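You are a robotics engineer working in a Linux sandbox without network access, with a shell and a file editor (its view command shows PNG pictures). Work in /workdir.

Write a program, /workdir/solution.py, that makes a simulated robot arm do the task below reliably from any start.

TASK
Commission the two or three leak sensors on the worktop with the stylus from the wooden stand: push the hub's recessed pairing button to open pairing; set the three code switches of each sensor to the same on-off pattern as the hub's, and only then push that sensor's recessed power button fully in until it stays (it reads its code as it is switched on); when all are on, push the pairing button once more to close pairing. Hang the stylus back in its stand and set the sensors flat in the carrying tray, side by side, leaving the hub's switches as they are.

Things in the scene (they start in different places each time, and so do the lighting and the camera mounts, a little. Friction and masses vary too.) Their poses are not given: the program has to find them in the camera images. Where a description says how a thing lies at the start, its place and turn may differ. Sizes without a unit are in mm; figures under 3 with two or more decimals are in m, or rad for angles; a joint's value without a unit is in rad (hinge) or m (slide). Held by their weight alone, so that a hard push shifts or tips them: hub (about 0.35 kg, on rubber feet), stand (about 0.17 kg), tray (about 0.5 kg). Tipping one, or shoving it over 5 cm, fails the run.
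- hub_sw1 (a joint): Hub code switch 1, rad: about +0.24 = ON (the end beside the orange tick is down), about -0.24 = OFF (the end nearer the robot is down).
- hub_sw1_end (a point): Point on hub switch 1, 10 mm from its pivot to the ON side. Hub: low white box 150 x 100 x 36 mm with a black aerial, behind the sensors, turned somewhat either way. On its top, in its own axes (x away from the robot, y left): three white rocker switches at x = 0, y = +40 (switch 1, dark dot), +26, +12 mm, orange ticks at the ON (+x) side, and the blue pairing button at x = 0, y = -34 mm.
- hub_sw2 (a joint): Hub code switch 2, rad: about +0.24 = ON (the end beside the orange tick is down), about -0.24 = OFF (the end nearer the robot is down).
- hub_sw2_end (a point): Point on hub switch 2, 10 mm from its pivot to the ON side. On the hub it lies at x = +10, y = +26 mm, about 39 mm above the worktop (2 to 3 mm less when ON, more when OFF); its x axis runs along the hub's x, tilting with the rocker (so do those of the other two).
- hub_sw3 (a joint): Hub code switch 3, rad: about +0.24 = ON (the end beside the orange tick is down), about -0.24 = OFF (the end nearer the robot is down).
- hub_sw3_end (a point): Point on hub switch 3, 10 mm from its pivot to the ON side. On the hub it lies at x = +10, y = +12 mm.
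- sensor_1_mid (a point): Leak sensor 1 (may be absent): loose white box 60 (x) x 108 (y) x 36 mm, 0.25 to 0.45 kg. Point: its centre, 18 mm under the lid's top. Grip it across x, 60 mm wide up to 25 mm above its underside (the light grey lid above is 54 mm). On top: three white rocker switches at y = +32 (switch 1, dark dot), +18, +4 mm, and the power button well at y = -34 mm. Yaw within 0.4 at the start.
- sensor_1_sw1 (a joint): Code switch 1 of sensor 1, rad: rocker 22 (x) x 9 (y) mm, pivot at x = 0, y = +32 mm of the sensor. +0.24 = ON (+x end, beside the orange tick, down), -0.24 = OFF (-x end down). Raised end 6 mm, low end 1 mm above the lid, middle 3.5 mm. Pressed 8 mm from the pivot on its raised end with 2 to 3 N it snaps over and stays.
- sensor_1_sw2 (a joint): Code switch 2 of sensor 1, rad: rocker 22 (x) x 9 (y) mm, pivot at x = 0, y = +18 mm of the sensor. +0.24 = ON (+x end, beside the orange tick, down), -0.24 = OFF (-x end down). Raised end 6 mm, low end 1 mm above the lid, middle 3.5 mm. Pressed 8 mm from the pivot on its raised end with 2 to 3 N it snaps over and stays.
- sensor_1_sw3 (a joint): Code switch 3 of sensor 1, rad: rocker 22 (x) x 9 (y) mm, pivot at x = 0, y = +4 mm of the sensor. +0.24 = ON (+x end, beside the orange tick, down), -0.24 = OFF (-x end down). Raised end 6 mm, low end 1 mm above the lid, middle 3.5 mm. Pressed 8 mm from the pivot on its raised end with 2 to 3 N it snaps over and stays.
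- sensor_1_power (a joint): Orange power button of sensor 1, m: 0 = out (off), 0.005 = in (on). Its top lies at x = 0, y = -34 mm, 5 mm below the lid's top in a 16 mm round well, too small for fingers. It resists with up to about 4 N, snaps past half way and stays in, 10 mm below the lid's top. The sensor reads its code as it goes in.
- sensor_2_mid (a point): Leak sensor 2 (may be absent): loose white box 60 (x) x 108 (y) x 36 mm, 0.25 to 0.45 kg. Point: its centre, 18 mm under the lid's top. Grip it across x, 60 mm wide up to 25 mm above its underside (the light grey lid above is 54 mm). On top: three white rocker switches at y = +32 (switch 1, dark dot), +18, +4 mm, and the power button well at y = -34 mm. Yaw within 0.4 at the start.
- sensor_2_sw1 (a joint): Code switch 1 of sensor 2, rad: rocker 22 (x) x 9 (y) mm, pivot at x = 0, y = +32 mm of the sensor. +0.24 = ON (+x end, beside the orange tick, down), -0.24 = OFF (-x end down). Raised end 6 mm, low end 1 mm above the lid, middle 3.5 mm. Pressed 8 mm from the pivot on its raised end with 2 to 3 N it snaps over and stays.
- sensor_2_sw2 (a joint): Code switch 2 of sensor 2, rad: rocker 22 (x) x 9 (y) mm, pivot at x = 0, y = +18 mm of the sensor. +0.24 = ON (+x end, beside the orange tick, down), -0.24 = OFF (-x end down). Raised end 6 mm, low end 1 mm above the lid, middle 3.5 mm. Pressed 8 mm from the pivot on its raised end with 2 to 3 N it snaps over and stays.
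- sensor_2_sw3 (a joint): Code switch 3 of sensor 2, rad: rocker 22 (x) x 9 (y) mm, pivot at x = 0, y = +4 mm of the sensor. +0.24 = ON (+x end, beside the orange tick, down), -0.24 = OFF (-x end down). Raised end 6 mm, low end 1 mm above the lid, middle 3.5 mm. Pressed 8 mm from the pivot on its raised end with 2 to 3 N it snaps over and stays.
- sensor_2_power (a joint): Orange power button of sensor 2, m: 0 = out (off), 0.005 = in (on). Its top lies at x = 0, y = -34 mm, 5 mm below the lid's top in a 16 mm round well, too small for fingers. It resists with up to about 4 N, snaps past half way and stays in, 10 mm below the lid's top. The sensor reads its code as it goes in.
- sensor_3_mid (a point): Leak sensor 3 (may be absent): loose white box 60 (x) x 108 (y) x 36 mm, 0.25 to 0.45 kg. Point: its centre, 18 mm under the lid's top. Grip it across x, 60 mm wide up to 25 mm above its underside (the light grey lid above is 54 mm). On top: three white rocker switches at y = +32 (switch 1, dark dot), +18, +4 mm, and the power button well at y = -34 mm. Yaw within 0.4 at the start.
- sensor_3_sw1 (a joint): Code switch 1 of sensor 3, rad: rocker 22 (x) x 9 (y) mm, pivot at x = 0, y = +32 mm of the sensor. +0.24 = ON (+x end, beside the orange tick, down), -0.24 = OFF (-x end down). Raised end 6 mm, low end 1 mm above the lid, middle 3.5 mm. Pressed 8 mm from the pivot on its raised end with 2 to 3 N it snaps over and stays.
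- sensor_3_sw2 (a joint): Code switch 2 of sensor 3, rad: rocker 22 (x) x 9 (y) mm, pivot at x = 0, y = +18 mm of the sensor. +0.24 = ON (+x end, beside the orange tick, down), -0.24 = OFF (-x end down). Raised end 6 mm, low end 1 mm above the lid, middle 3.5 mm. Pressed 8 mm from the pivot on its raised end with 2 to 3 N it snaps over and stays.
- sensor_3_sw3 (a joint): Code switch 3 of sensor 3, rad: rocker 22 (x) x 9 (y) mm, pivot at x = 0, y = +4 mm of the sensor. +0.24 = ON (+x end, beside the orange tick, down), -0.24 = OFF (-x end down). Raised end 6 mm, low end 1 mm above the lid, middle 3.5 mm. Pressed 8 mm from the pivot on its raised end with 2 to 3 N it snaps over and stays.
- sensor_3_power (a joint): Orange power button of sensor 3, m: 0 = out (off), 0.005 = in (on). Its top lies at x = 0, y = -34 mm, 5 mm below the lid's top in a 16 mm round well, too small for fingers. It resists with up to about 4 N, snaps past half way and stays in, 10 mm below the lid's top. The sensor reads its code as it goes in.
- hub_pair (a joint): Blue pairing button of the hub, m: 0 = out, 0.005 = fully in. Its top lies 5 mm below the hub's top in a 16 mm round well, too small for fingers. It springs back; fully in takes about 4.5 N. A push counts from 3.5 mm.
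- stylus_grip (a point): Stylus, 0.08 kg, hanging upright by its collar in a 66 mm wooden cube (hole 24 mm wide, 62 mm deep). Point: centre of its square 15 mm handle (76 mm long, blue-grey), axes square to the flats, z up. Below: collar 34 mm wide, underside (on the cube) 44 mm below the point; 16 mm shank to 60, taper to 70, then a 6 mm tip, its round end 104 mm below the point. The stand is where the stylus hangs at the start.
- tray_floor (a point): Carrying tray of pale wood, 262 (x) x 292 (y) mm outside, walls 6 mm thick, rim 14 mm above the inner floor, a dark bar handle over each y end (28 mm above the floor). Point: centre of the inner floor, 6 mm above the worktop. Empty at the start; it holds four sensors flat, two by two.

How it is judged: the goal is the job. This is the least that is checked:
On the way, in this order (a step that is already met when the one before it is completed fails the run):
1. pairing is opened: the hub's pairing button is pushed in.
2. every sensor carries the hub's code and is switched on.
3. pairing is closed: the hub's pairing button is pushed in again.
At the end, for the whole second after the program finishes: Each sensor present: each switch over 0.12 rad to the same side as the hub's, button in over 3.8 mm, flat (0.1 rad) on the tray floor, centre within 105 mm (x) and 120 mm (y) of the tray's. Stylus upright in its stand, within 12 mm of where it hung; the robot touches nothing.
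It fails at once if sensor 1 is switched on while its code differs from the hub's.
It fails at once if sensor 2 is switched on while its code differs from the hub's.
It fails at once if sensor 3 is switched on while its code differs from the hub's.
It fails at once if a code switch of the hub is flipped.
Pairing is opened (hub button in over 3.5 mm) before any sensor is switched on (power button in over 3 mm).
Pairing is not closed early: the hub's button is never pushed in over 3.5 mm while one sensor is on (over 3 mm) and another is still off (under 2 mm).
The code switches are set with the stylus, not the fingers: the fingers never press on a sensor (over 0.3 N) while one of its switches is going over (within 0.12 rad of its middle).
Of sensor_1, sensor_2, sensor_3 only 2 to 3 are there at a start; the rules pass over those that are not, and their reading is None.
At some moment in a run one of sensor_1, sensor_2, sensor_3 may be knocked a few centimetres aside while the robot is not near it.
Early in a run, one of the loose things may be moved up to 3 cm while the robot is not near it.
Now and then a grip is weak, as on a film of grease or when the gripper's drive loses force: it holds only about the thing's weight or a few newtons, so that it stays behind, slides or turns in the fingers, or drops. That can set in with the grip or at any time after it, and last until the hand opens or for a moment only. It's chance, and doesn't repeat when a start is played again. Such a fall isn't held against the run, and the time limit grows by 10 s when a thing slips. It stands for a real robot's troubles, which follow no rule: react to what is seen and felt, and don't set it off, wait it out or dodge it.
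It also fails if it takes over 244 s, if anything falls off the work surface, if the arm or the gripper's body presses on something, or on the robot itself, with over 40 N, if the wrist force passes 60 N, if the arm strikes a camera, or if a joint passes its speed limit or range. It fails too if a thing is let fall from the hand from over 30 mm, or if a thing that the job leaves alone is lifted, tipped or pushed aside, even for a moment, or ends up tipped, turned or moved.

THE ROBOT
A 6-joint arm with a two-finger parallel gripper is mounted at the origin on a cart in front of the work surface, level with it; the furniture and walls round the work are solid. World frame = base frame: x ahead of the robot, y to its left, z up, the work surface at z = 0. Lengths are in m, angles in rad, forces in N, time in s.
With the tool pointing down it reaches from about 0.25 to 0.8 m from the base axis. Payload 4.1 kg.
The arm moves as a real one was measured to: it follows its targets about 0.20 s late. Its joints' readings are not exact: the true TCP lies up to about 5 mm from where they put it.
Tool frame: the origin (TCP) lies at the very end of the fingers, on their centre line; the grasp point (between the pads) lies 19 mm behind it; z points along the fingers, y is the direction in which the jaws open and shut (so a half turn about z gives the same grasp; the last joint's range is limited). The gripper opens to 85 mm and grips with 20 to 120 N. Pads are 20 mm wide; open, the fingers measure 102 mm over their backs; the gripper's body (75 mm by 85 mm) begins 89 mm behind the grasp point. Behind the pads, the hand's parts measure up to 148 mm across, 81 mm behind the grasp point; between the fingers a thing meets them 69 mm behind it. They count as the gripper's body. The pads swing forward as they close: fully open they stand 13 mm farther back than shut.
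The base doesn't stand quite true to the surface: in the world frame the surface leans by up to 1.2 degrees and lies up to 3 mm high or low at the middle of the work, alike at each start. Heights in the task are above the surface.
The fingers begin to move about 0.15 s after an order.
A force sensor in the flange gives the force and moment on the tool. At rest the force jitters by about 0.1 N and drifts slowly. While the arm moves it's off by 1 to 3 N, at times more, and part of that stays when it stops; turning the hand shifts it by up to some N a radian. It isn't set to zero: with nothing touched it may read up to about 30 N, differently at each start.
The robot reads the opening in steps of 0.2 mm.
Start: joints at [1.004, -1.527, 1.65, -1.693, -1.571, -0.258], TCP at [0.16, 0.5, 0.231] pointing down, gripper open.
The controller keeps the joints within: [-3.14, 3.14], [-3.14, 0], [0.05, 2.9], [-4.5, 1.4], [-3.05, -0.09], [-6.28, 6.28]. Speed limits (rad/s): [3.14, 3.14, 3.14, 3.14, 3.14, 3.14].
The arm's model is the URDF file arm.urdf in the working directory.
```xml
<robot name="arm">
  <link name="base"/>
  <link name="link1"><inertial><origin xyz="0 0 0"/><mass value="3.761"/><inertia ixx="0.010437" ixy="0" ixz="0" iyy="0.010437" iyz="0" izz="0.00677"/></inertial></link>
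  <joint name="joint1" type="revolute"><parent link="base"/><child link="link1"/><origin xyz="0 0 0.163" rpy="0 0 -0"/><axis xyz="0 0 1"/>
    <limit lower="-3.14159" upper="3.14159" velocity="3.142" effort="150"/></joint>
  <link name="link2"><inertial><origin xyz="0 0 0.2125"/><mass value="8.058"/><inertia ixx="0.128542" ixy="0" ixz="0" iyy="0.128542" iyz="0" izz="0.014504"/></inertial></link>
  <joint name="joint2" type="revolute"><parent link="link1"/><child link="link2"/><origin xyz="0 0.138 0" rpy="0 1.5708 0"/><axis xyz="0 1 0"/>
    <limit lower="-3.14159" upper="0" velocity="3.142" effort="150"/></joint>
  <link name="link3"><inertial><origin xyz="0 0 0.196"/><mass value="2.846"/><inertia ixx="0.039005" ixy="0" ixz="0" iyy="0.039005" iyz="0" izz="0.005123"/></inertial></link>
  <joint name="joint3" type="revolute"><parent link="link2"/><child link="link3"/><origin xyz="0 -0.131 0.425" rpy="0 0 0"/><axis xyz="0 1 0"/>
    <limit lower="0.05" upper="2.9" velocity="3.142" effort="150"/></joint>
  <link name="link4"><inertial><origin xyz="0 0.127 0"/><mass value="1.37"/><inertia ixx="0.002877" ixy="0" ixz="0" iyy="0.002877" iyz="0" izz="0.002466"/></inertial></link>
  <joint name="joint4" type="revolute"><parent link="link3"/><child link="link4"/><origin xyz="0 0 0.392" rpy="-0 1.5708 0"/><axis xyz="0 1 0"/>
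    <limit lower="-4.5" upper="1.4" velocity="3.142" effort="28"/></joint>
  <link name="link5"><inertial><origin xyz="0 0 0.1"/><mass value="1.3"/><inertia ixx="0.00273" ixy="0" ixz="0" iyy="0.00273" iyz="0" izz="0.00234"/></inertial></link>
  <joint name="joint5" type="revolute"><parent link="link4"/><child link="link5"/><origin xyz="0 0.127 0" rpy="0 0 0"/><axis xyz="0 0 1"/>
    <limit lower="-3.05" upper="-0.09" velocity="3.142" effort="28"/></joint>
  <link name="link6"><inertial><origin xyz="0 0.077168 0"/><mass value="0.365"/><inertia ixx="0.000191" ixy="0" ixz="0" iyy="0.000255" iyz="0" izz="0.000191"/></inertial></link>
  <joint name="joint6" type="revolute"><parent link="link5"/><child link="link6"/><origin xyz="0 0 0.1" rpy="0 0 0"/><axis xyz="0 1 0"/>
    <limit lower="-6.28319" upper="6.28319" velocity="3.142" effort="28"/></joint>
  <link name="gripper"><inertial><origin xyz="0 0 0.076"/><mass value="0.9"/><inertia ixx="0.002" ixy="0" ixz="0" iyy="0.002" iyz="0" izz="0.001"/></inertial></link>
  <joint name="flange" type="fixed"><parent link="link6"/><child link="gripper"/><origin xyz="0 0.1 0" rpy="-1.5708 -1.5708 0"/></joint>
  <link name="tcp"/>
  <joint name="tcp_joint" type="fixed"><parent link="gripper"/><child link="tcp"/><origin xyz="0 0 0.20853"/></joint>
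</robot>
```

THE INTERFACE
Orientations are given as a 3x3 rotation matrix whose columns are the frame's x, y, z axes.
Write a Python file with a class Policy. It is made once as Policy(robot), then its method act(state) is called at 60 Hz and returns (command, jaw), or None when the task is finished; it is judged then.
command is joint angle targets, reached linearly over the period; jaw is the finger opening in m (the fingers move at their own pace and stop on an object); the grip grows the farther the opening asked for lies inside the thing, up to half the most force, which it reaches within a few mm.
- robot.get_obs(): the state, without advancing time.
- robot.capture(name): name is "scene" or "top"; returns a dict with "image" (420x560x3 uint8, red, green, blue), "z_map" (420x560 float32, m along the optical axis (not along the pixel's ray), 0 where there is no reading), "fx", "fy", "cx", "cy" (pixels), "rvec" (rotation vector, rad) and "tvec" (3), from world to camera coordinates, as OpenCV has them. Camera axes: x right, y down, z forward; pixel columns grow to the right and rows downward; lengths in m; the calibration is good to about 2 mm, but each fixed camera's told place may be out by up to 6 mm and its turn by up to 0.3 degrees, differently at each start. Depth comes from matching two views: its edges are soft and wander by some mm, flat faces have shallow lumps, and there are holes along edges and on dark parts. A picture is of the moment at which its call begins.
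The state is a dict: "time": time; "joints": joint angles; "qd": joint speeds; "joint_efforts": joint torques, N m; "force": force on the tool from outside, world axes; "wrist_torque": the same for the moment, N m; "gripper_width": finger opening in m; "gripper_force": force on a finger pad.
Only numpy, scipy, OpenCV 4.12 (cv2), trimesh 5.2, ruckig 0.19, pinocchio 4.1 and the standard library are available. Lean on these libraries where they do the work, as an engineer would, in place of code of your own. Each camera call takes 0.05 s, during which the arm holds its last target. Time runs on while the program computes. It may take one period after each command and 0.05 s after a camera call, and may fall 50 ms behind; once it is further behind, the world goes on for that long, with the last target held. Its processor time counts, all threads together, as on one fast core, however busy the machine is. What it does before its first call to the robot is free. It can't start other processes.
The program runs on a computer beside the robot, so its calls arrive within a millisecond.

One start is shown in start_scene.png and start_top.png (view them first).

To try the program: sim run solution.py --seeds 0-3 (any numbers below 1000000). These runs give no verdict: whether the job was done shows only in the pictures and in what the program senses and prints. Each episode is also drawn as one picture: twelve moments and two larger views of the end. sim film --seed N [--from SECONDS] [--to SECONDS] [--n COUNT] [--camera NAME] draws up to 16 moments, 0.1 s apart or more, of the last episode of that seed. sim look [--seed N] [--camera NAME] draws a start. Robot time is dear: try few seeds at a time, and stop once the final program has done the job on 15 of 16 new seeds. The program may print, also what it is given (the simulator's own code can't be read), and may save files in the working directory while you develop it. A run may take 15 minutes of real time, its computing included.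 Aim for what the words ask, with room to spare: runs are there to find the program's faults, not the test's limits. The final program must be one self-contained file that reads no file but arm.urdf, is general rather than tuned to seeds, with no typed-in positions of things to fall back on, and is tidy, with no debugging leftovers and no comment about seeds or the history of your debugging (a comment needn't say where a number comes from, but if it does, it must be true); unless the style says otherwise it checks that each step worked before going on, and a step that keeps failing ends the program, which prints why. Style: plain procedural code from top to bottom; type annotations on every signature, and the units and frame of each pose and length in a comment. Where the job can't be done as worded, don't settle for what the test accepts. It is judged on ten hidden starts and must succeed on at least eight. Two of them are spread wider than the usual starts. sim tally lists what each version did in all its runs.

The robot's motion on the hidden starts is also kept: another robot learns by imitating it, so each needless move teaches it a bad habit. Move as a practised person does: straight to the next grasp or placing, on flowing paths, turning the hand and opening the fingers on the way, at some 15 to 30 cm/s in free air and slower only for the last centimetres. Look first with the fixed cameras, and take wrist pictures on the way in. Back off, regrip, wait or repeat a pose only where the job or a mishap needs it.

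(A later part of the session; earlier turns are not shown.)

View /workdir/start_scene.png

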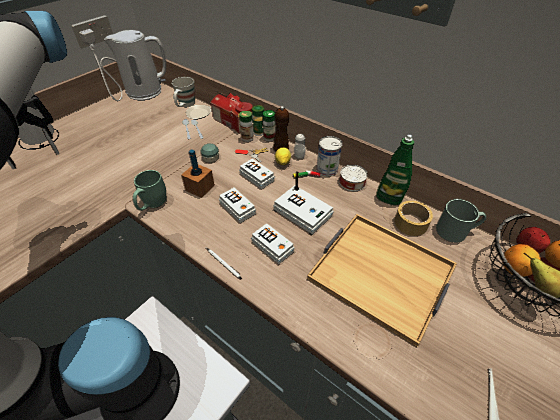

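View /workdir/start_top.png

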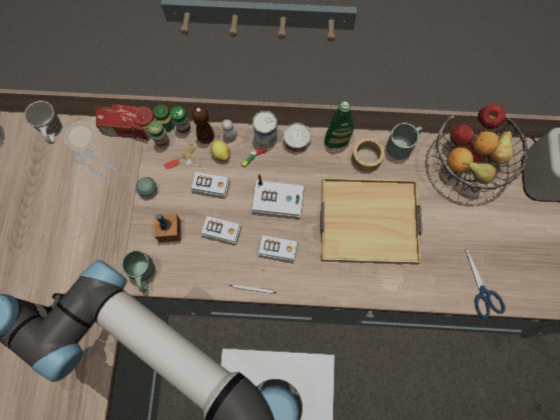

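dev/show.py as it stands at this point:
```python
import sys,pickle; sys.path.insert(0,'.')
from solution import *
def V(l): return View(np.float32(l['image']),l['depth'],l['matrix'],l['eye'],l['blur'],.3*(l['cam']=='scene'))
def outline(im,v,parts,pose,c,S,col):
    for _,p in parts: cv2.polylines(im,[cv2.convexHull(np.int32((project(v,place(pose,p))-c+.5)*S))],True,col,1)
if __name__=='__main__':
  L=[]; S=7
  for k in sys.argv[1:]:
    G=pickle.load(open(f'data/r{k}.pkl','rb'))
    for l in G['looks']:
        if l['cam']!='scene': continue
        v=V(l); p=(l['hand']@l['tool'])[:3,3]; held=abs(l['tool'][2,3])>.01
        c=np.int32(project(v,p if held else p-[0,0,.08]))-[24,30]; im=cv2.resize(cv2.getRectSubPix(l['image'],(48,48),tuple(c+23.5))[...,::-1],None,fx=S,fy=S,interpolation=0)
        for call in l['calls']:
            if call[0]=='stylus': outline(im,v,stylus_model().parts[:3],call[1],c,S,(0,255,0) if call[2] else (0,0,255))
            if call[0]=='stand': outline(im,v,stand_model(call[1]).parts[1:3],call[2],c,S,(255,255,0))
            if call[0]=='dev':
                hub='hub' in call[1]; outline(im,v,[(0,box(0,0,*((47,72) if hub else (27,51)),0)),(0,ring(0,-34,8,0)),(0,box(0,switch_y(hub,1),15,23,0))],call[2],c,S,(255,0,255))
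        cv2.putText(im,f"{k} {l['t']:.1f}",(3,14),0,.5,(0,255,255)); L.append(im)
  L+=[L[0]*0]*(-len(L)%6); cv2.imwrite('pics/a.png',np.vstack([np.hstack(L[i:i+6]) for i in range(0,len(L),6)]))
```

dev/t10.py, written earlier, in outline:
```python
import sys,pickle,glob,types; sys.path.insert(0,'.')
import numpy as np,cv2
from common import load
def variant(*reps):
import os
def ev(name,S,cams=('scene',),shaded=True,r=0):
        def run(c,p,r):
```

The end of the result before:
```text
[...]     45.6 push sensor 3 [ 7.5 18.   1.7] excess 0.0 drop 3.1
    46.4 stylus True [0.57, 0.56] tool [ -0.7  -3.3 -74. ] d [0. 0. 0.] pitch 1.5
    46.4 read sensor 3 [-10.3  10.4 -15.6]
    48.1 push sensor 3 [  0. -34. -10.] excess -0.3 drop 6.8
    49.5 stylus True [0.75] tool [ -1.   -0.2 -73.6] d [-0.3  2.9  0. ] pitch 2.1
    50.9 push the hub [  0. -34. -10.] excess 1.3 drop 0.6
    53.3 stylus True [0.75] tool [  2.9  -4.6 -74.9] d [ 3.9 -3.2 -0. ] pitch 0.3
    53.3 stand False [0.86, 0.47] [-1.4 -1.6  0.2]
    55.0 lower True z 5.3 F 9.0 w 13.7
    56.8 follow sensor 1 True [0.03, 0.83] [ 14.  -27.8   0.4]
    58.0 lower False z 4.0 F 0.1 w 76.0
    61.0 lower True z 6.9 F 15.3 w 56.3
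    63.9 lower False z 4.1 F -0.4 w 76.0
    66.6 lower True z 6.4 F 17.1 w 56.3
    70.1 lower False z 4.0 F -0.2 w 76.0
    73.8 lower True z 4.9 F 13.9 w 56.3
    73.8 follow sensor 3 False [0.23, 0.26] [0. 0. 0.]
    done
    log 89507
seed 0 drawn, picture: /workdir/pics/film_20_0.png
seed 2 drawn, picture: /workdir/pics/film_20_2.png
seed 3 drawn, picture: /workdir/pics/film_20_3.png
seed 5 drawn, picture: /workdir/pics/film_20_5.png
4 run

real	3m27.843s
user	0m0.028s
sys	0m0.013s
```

```bash
cd /workdir; python dev/show.py 89507 44498; python - <<'E'
import pickle,cv2,numpy as np
L=[]
for k in ('24219','99826','44498','89507'):
    G=pickle.load(open(f'data/r{k}.pkl','rb')); t=[l for l in G['looks'] if l['cam']=='top'][-1]
    L.append(np.vstack([cv2.resize(x[...,::-1],None,fx=2,fy=2) for x in (t['image'][140:330,280:520],G['end']['top']['image'][140:330,280:520],G['end']['scene']['image'][200:390,280:520])]))
cv2.imwrite('pics/b.png',np.hstack(L))
E
```

View /workdir/pics/a.png

View /workdir/pics/b.png

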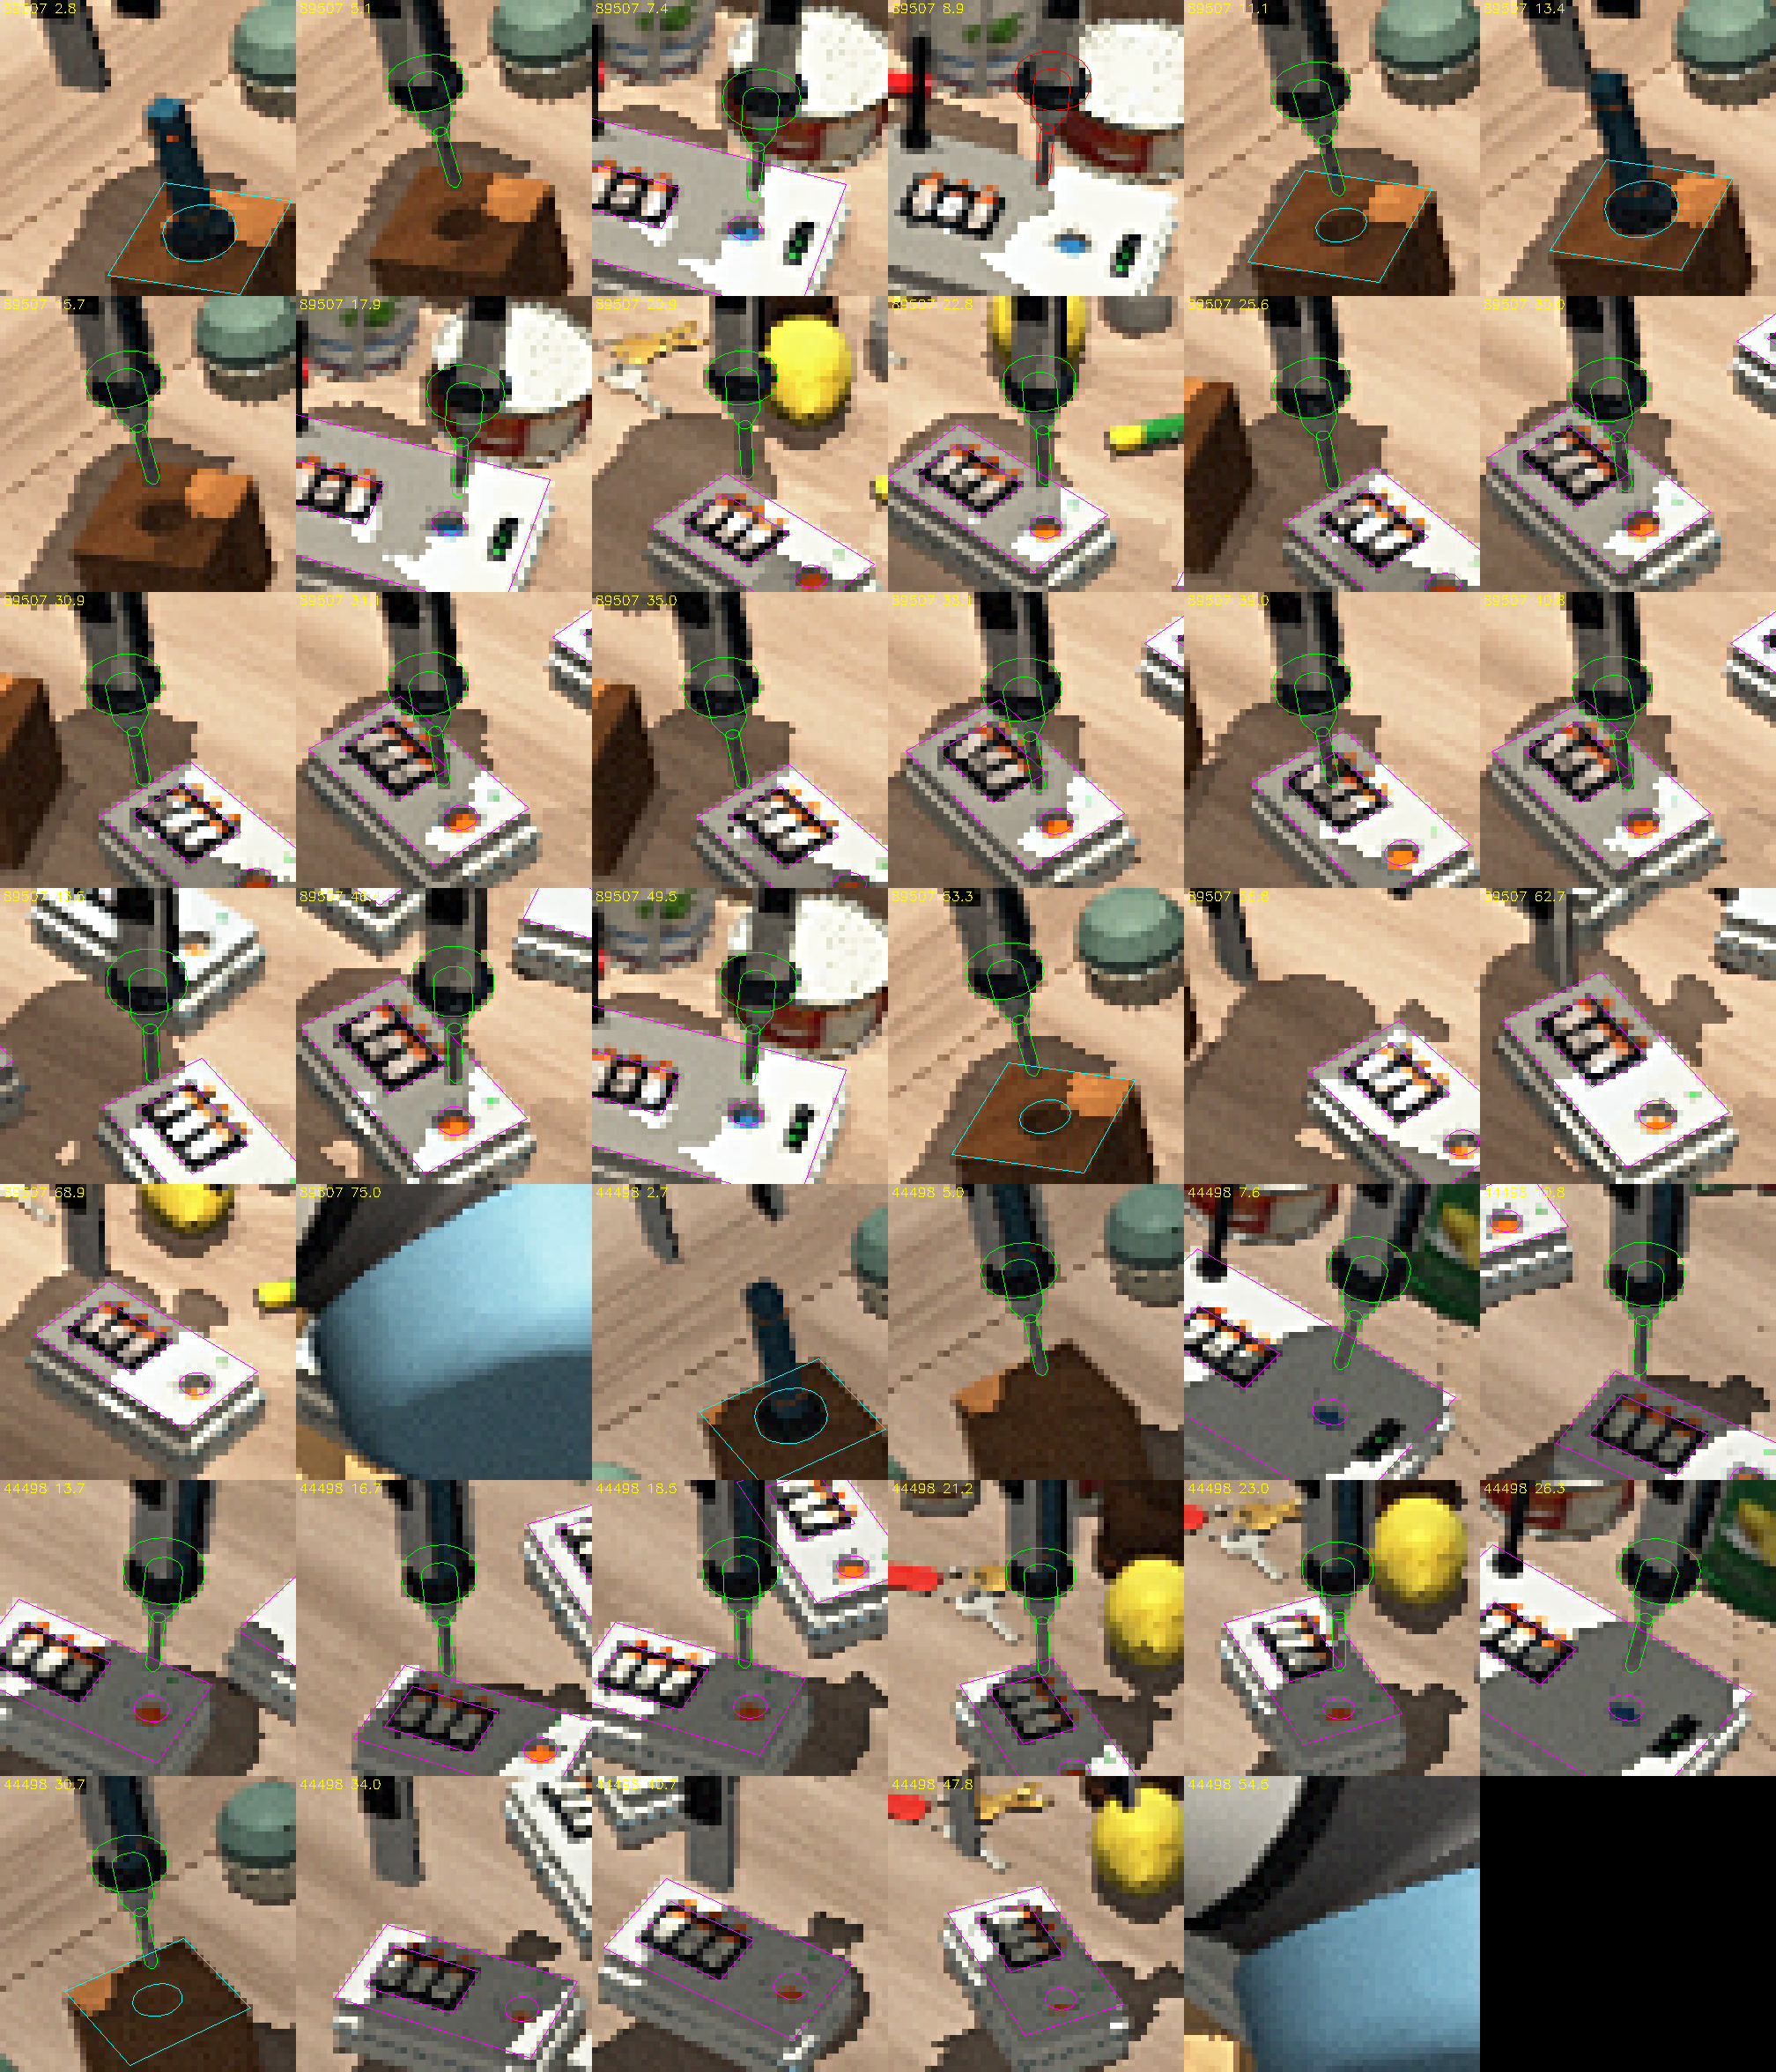

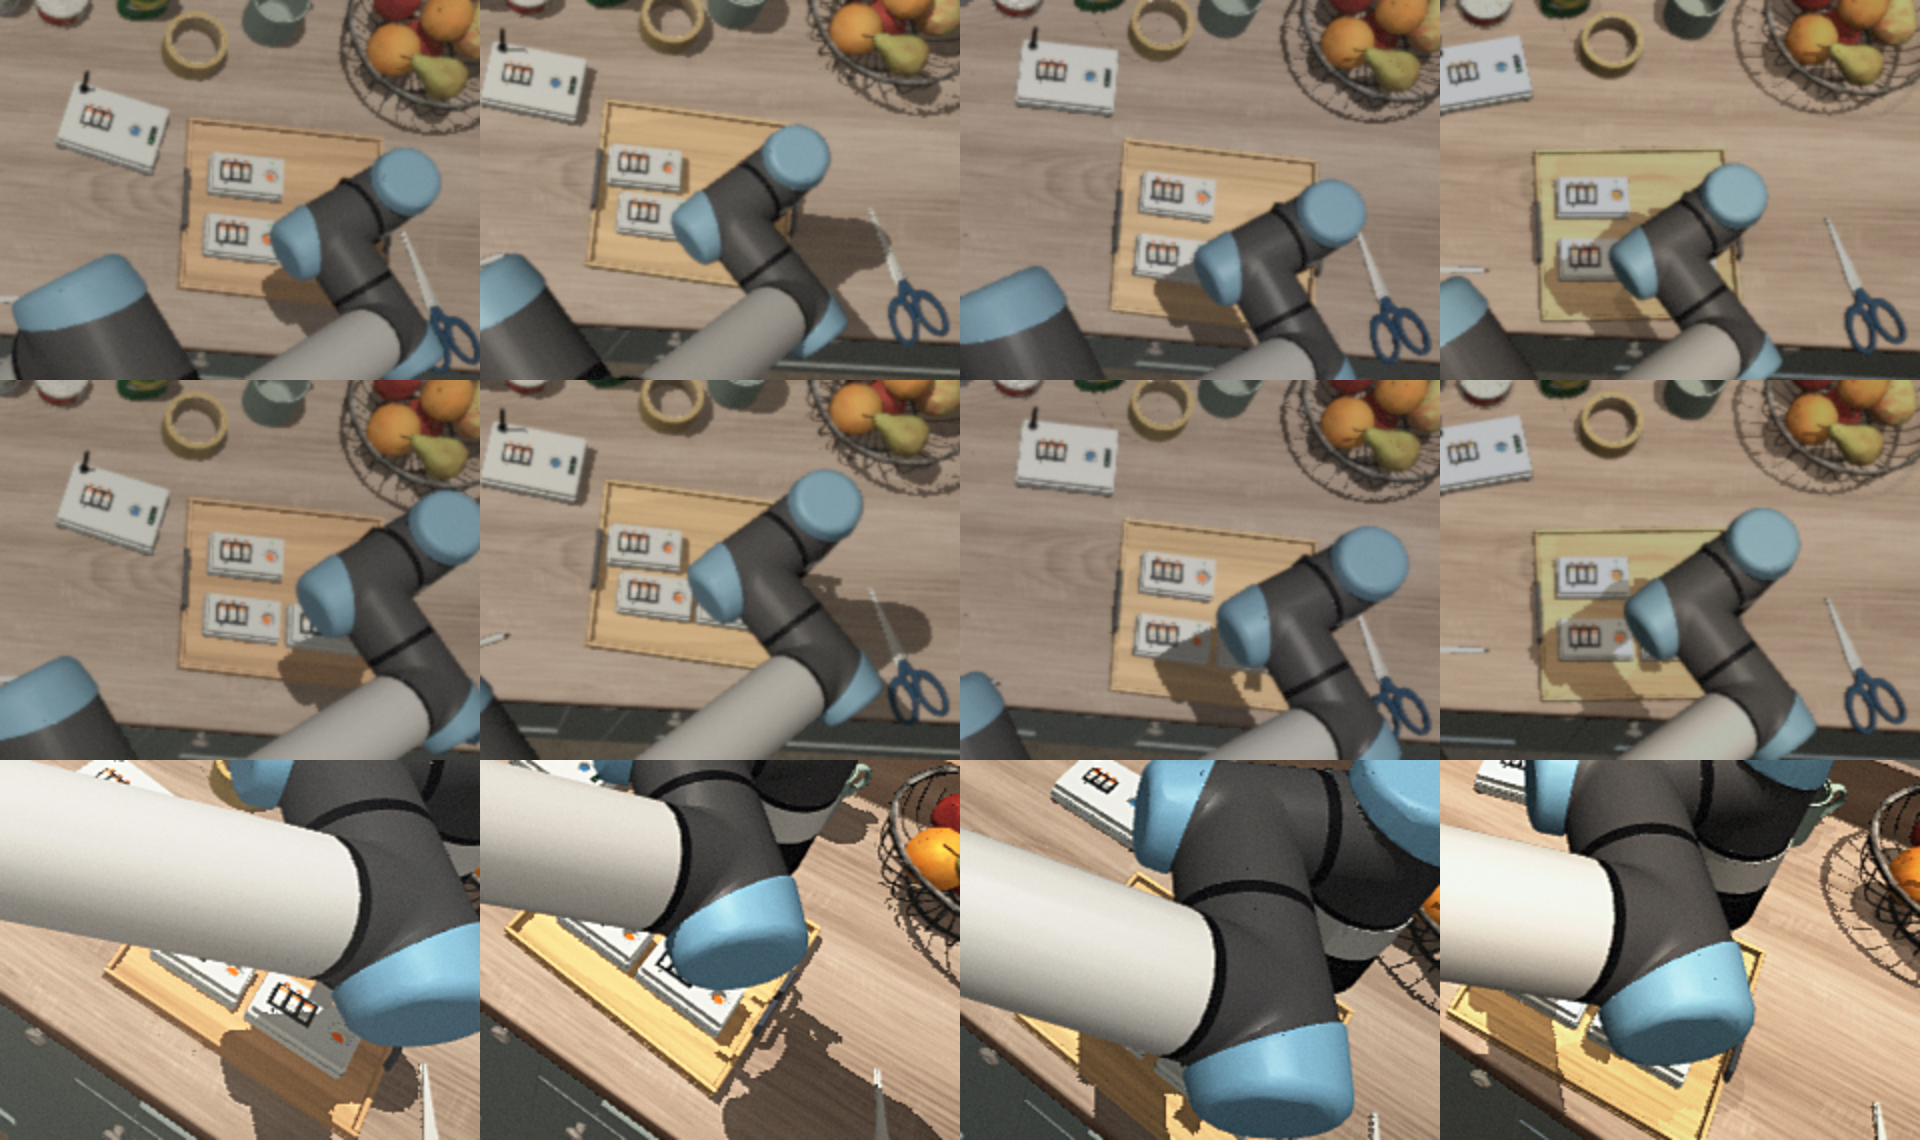

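```bash
cd /workdir; cat > dev/t11.py <<'E'
import sys,pickle,glob; sys.path.insert(0,'.')
from t10 import variant,np,cv2
runs=[]
for f in sorted(glob.glob('data/r*.pkl')):
    G=pickle.load(open(f,'rb')); cur=[]
    for l in G['looks']:
        if l['cam']!='scene': continue
        if abs(l['tool'][2,3])>.01: cur.append(l)
        elif cur: runs.append((f,cur)); cur=[]
runs=[r for r in runs if len(r[1])>=7]
def ev(name,S,steps,model=None,blind=None,rounds=4,verbose=False):
    res=[]; sc=[]; pit=[]
    for f,ls in runs:
        P=[];D=[]; tool=np.eye(4); tool[:3,3]=np.median([l['tool'][:3,3] for l in ls],0)
        for l in ls:
            v=S.View(np.float32(l['image']),l['depth'],l['matrix'],l['eye'],.4,.3); e=S.to_pose(l['hand']@tool@S.to_matrix(.063*S.Z)); m=model(S) if model else S.stylus_model()
            s,p=S.search(v,m,[e],.012,.002)[0]; sc.append(s)
            if blind is not None: v.blind=[S.place(p,S.box(*blind))]
            p=S.fit(v,m,p,steps(S),rounds)[0]; pit.append(p[4]); P.append(np.r_[1,e[:2]]); D.append(S.place(p,-.063*S.Z[:3])[:2]-e[:2])
        P=np.array(P); D=np.array(D)*1e3; r=(D-P@np.linalg.lstsq(P,D,rcond=None)[0])*np.sqrt(len(P)/(len(P)-3)); res+=list(r)
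        if verbose: print(f,np.linalg.norm(r,axis=1))
    res=np.array(res); print(name,'rms',res.std(0),'max',np.abs(res).max(0),'score',np.percentile(sc,[0,10,50]),'pitch',np.degrees([np.mean(pit),np.std(pit)]))
T=lambda S:(.0008*S.X,.0008*S.Y); TP=lambda S:(.0008*S.X,.0008*S.Y,.012*S.PITCH)
def M(rc=17,rt=3,rs=8,focus=-63,fing=0,zc=(-3,3)):
    def f(S):
        ring,box=S.ring,S.box
        parts=[("steel", np.vstack([ring(0, 0, rt/2, -62.6), ring(0, 0, rt, -60, -29)])),("steel", np.vstack([ring(0, 0, rt, -29), ring(0, 0, rs, -19, 0)])),("collar", ring(0, 0, rc, *zc))]
        parts+=[("bar", box(0,0,10,14,11,79))] if fing else [("handle", box(0, 0, 8, 10, 3, 79))]
        return S.Model(parts,np.vstack([ring(0, 0, 3 if focus<-30 else 8, focus), ring(0, 0, 17, -3)]),False)
    return f
if __name__=='__main__':
  S=variant()
  ev('base',S,TP); ev('rigid',S,T); ev('fing',S,T,M(fing=1)); ev('fing pitch',S,TP,M(fing=1)); B=(0,0,13,16,9,79)
  ev('blind',S,T,M(fing=1),B); ev('blind pitch',S,TP,M(fing=1),B)
  ev('short',S,T,M(fing=1,focus=-22),B)
  for rc in (16,16.5,17.5): ev(f'rc{rc}',S,T,M(fing=1,rc=rc),B)
  ev('thin',S,T,M(fing=1,rc=16.7,rt=2.7,rs=7.7),B)
  for sc in (.1,.18): ev(f'scale{sc}',variant(("scale = 0.3 *",f"scale = {sc} *")),T,M(fing=1),B,6)
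  for sg in (.8,): ev(f'spread{sg}',variant(("(0, 0), 1.3)",f"(0, 0), {sg})")),T,M(fing=1),B)
  ev('noerode',variant(("cv2.erode(np.float32(share[..., 0] > 0.8), np.ones((3, 3)))","np.float32(share[..., 0] > 0.95)")),T,M(fing=1),B,6)
E
OMP_NUM_THREADS=1 python dev/t11.py
```

```text
base rms [1.03 0.77] max [4.62 1.98] score [0.55 0.58 0.76] pitch [0.46 0.76]
rigid rms [1.14 0.51] max [5.29 1.59] score [0.55 0.58 0.76] pitch [-0.01  0.01]
fing rms [0.47 0.34] max [1.81 0.75] score [0.62 0.65 0.82] pitch [-0.01  0.01]
fing pitch rms [0.46 0.64] max [1.54 1.68] score [0.62 0.65 0.82] pitch [0.44 0.58]
blind rms [0.6  0.37] max [2.52 0.9 ] score [0.62 0.65 0.82] pitch [-0.01  0.01]
blind pitch rms [0.57 0.66] max [2.25 1.81] score [0.62 0.65 0.82] pitch [0.44 0.63]
short rms [0.75 0.36] max [2.82 1.25] score [0.67 0.77 0.85] pitch [-0.01  0.01]
rc16 rms [0.49 0.36] max [1.78 0.84] score [0.62 0.66 0.83] pitch [-0.01  0.01]
rc16.5 rms [0.52 0.35] max [2.05 0.83] score [0.62 0.66 0.83] pitch [-0.01  0.01]
rc17.5 rms [0.74 0.36] max [2.98 0.98] score [0.62 0.64 0.82] pitch [-0.01  0.01]
thin rms [0.55 0.38] max [2.22 0.88] score [0.62 0.65 0.83] pitch [-0.01  0.01]
scale0.1 rms [0.55 0.34] max [2.1  0.89] score [0.62 0.65 0.82] pitch [-0.01  0.01]
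scale0.18 rms [0.58 0.36] max [2.23 0.85] score [0.62 0.65 0.82] pitch [-0.01  0.01]
spread0.8 rms [0.56 0.34] max [2.32 0.82] score [0.62 0.65 0.82] pitch [-0.01  0.01]
noerode rms [0.48 0.32] max [1.82 0.74] score [0.62 0.65 0.82] pitch [-0.01  0.01]
```

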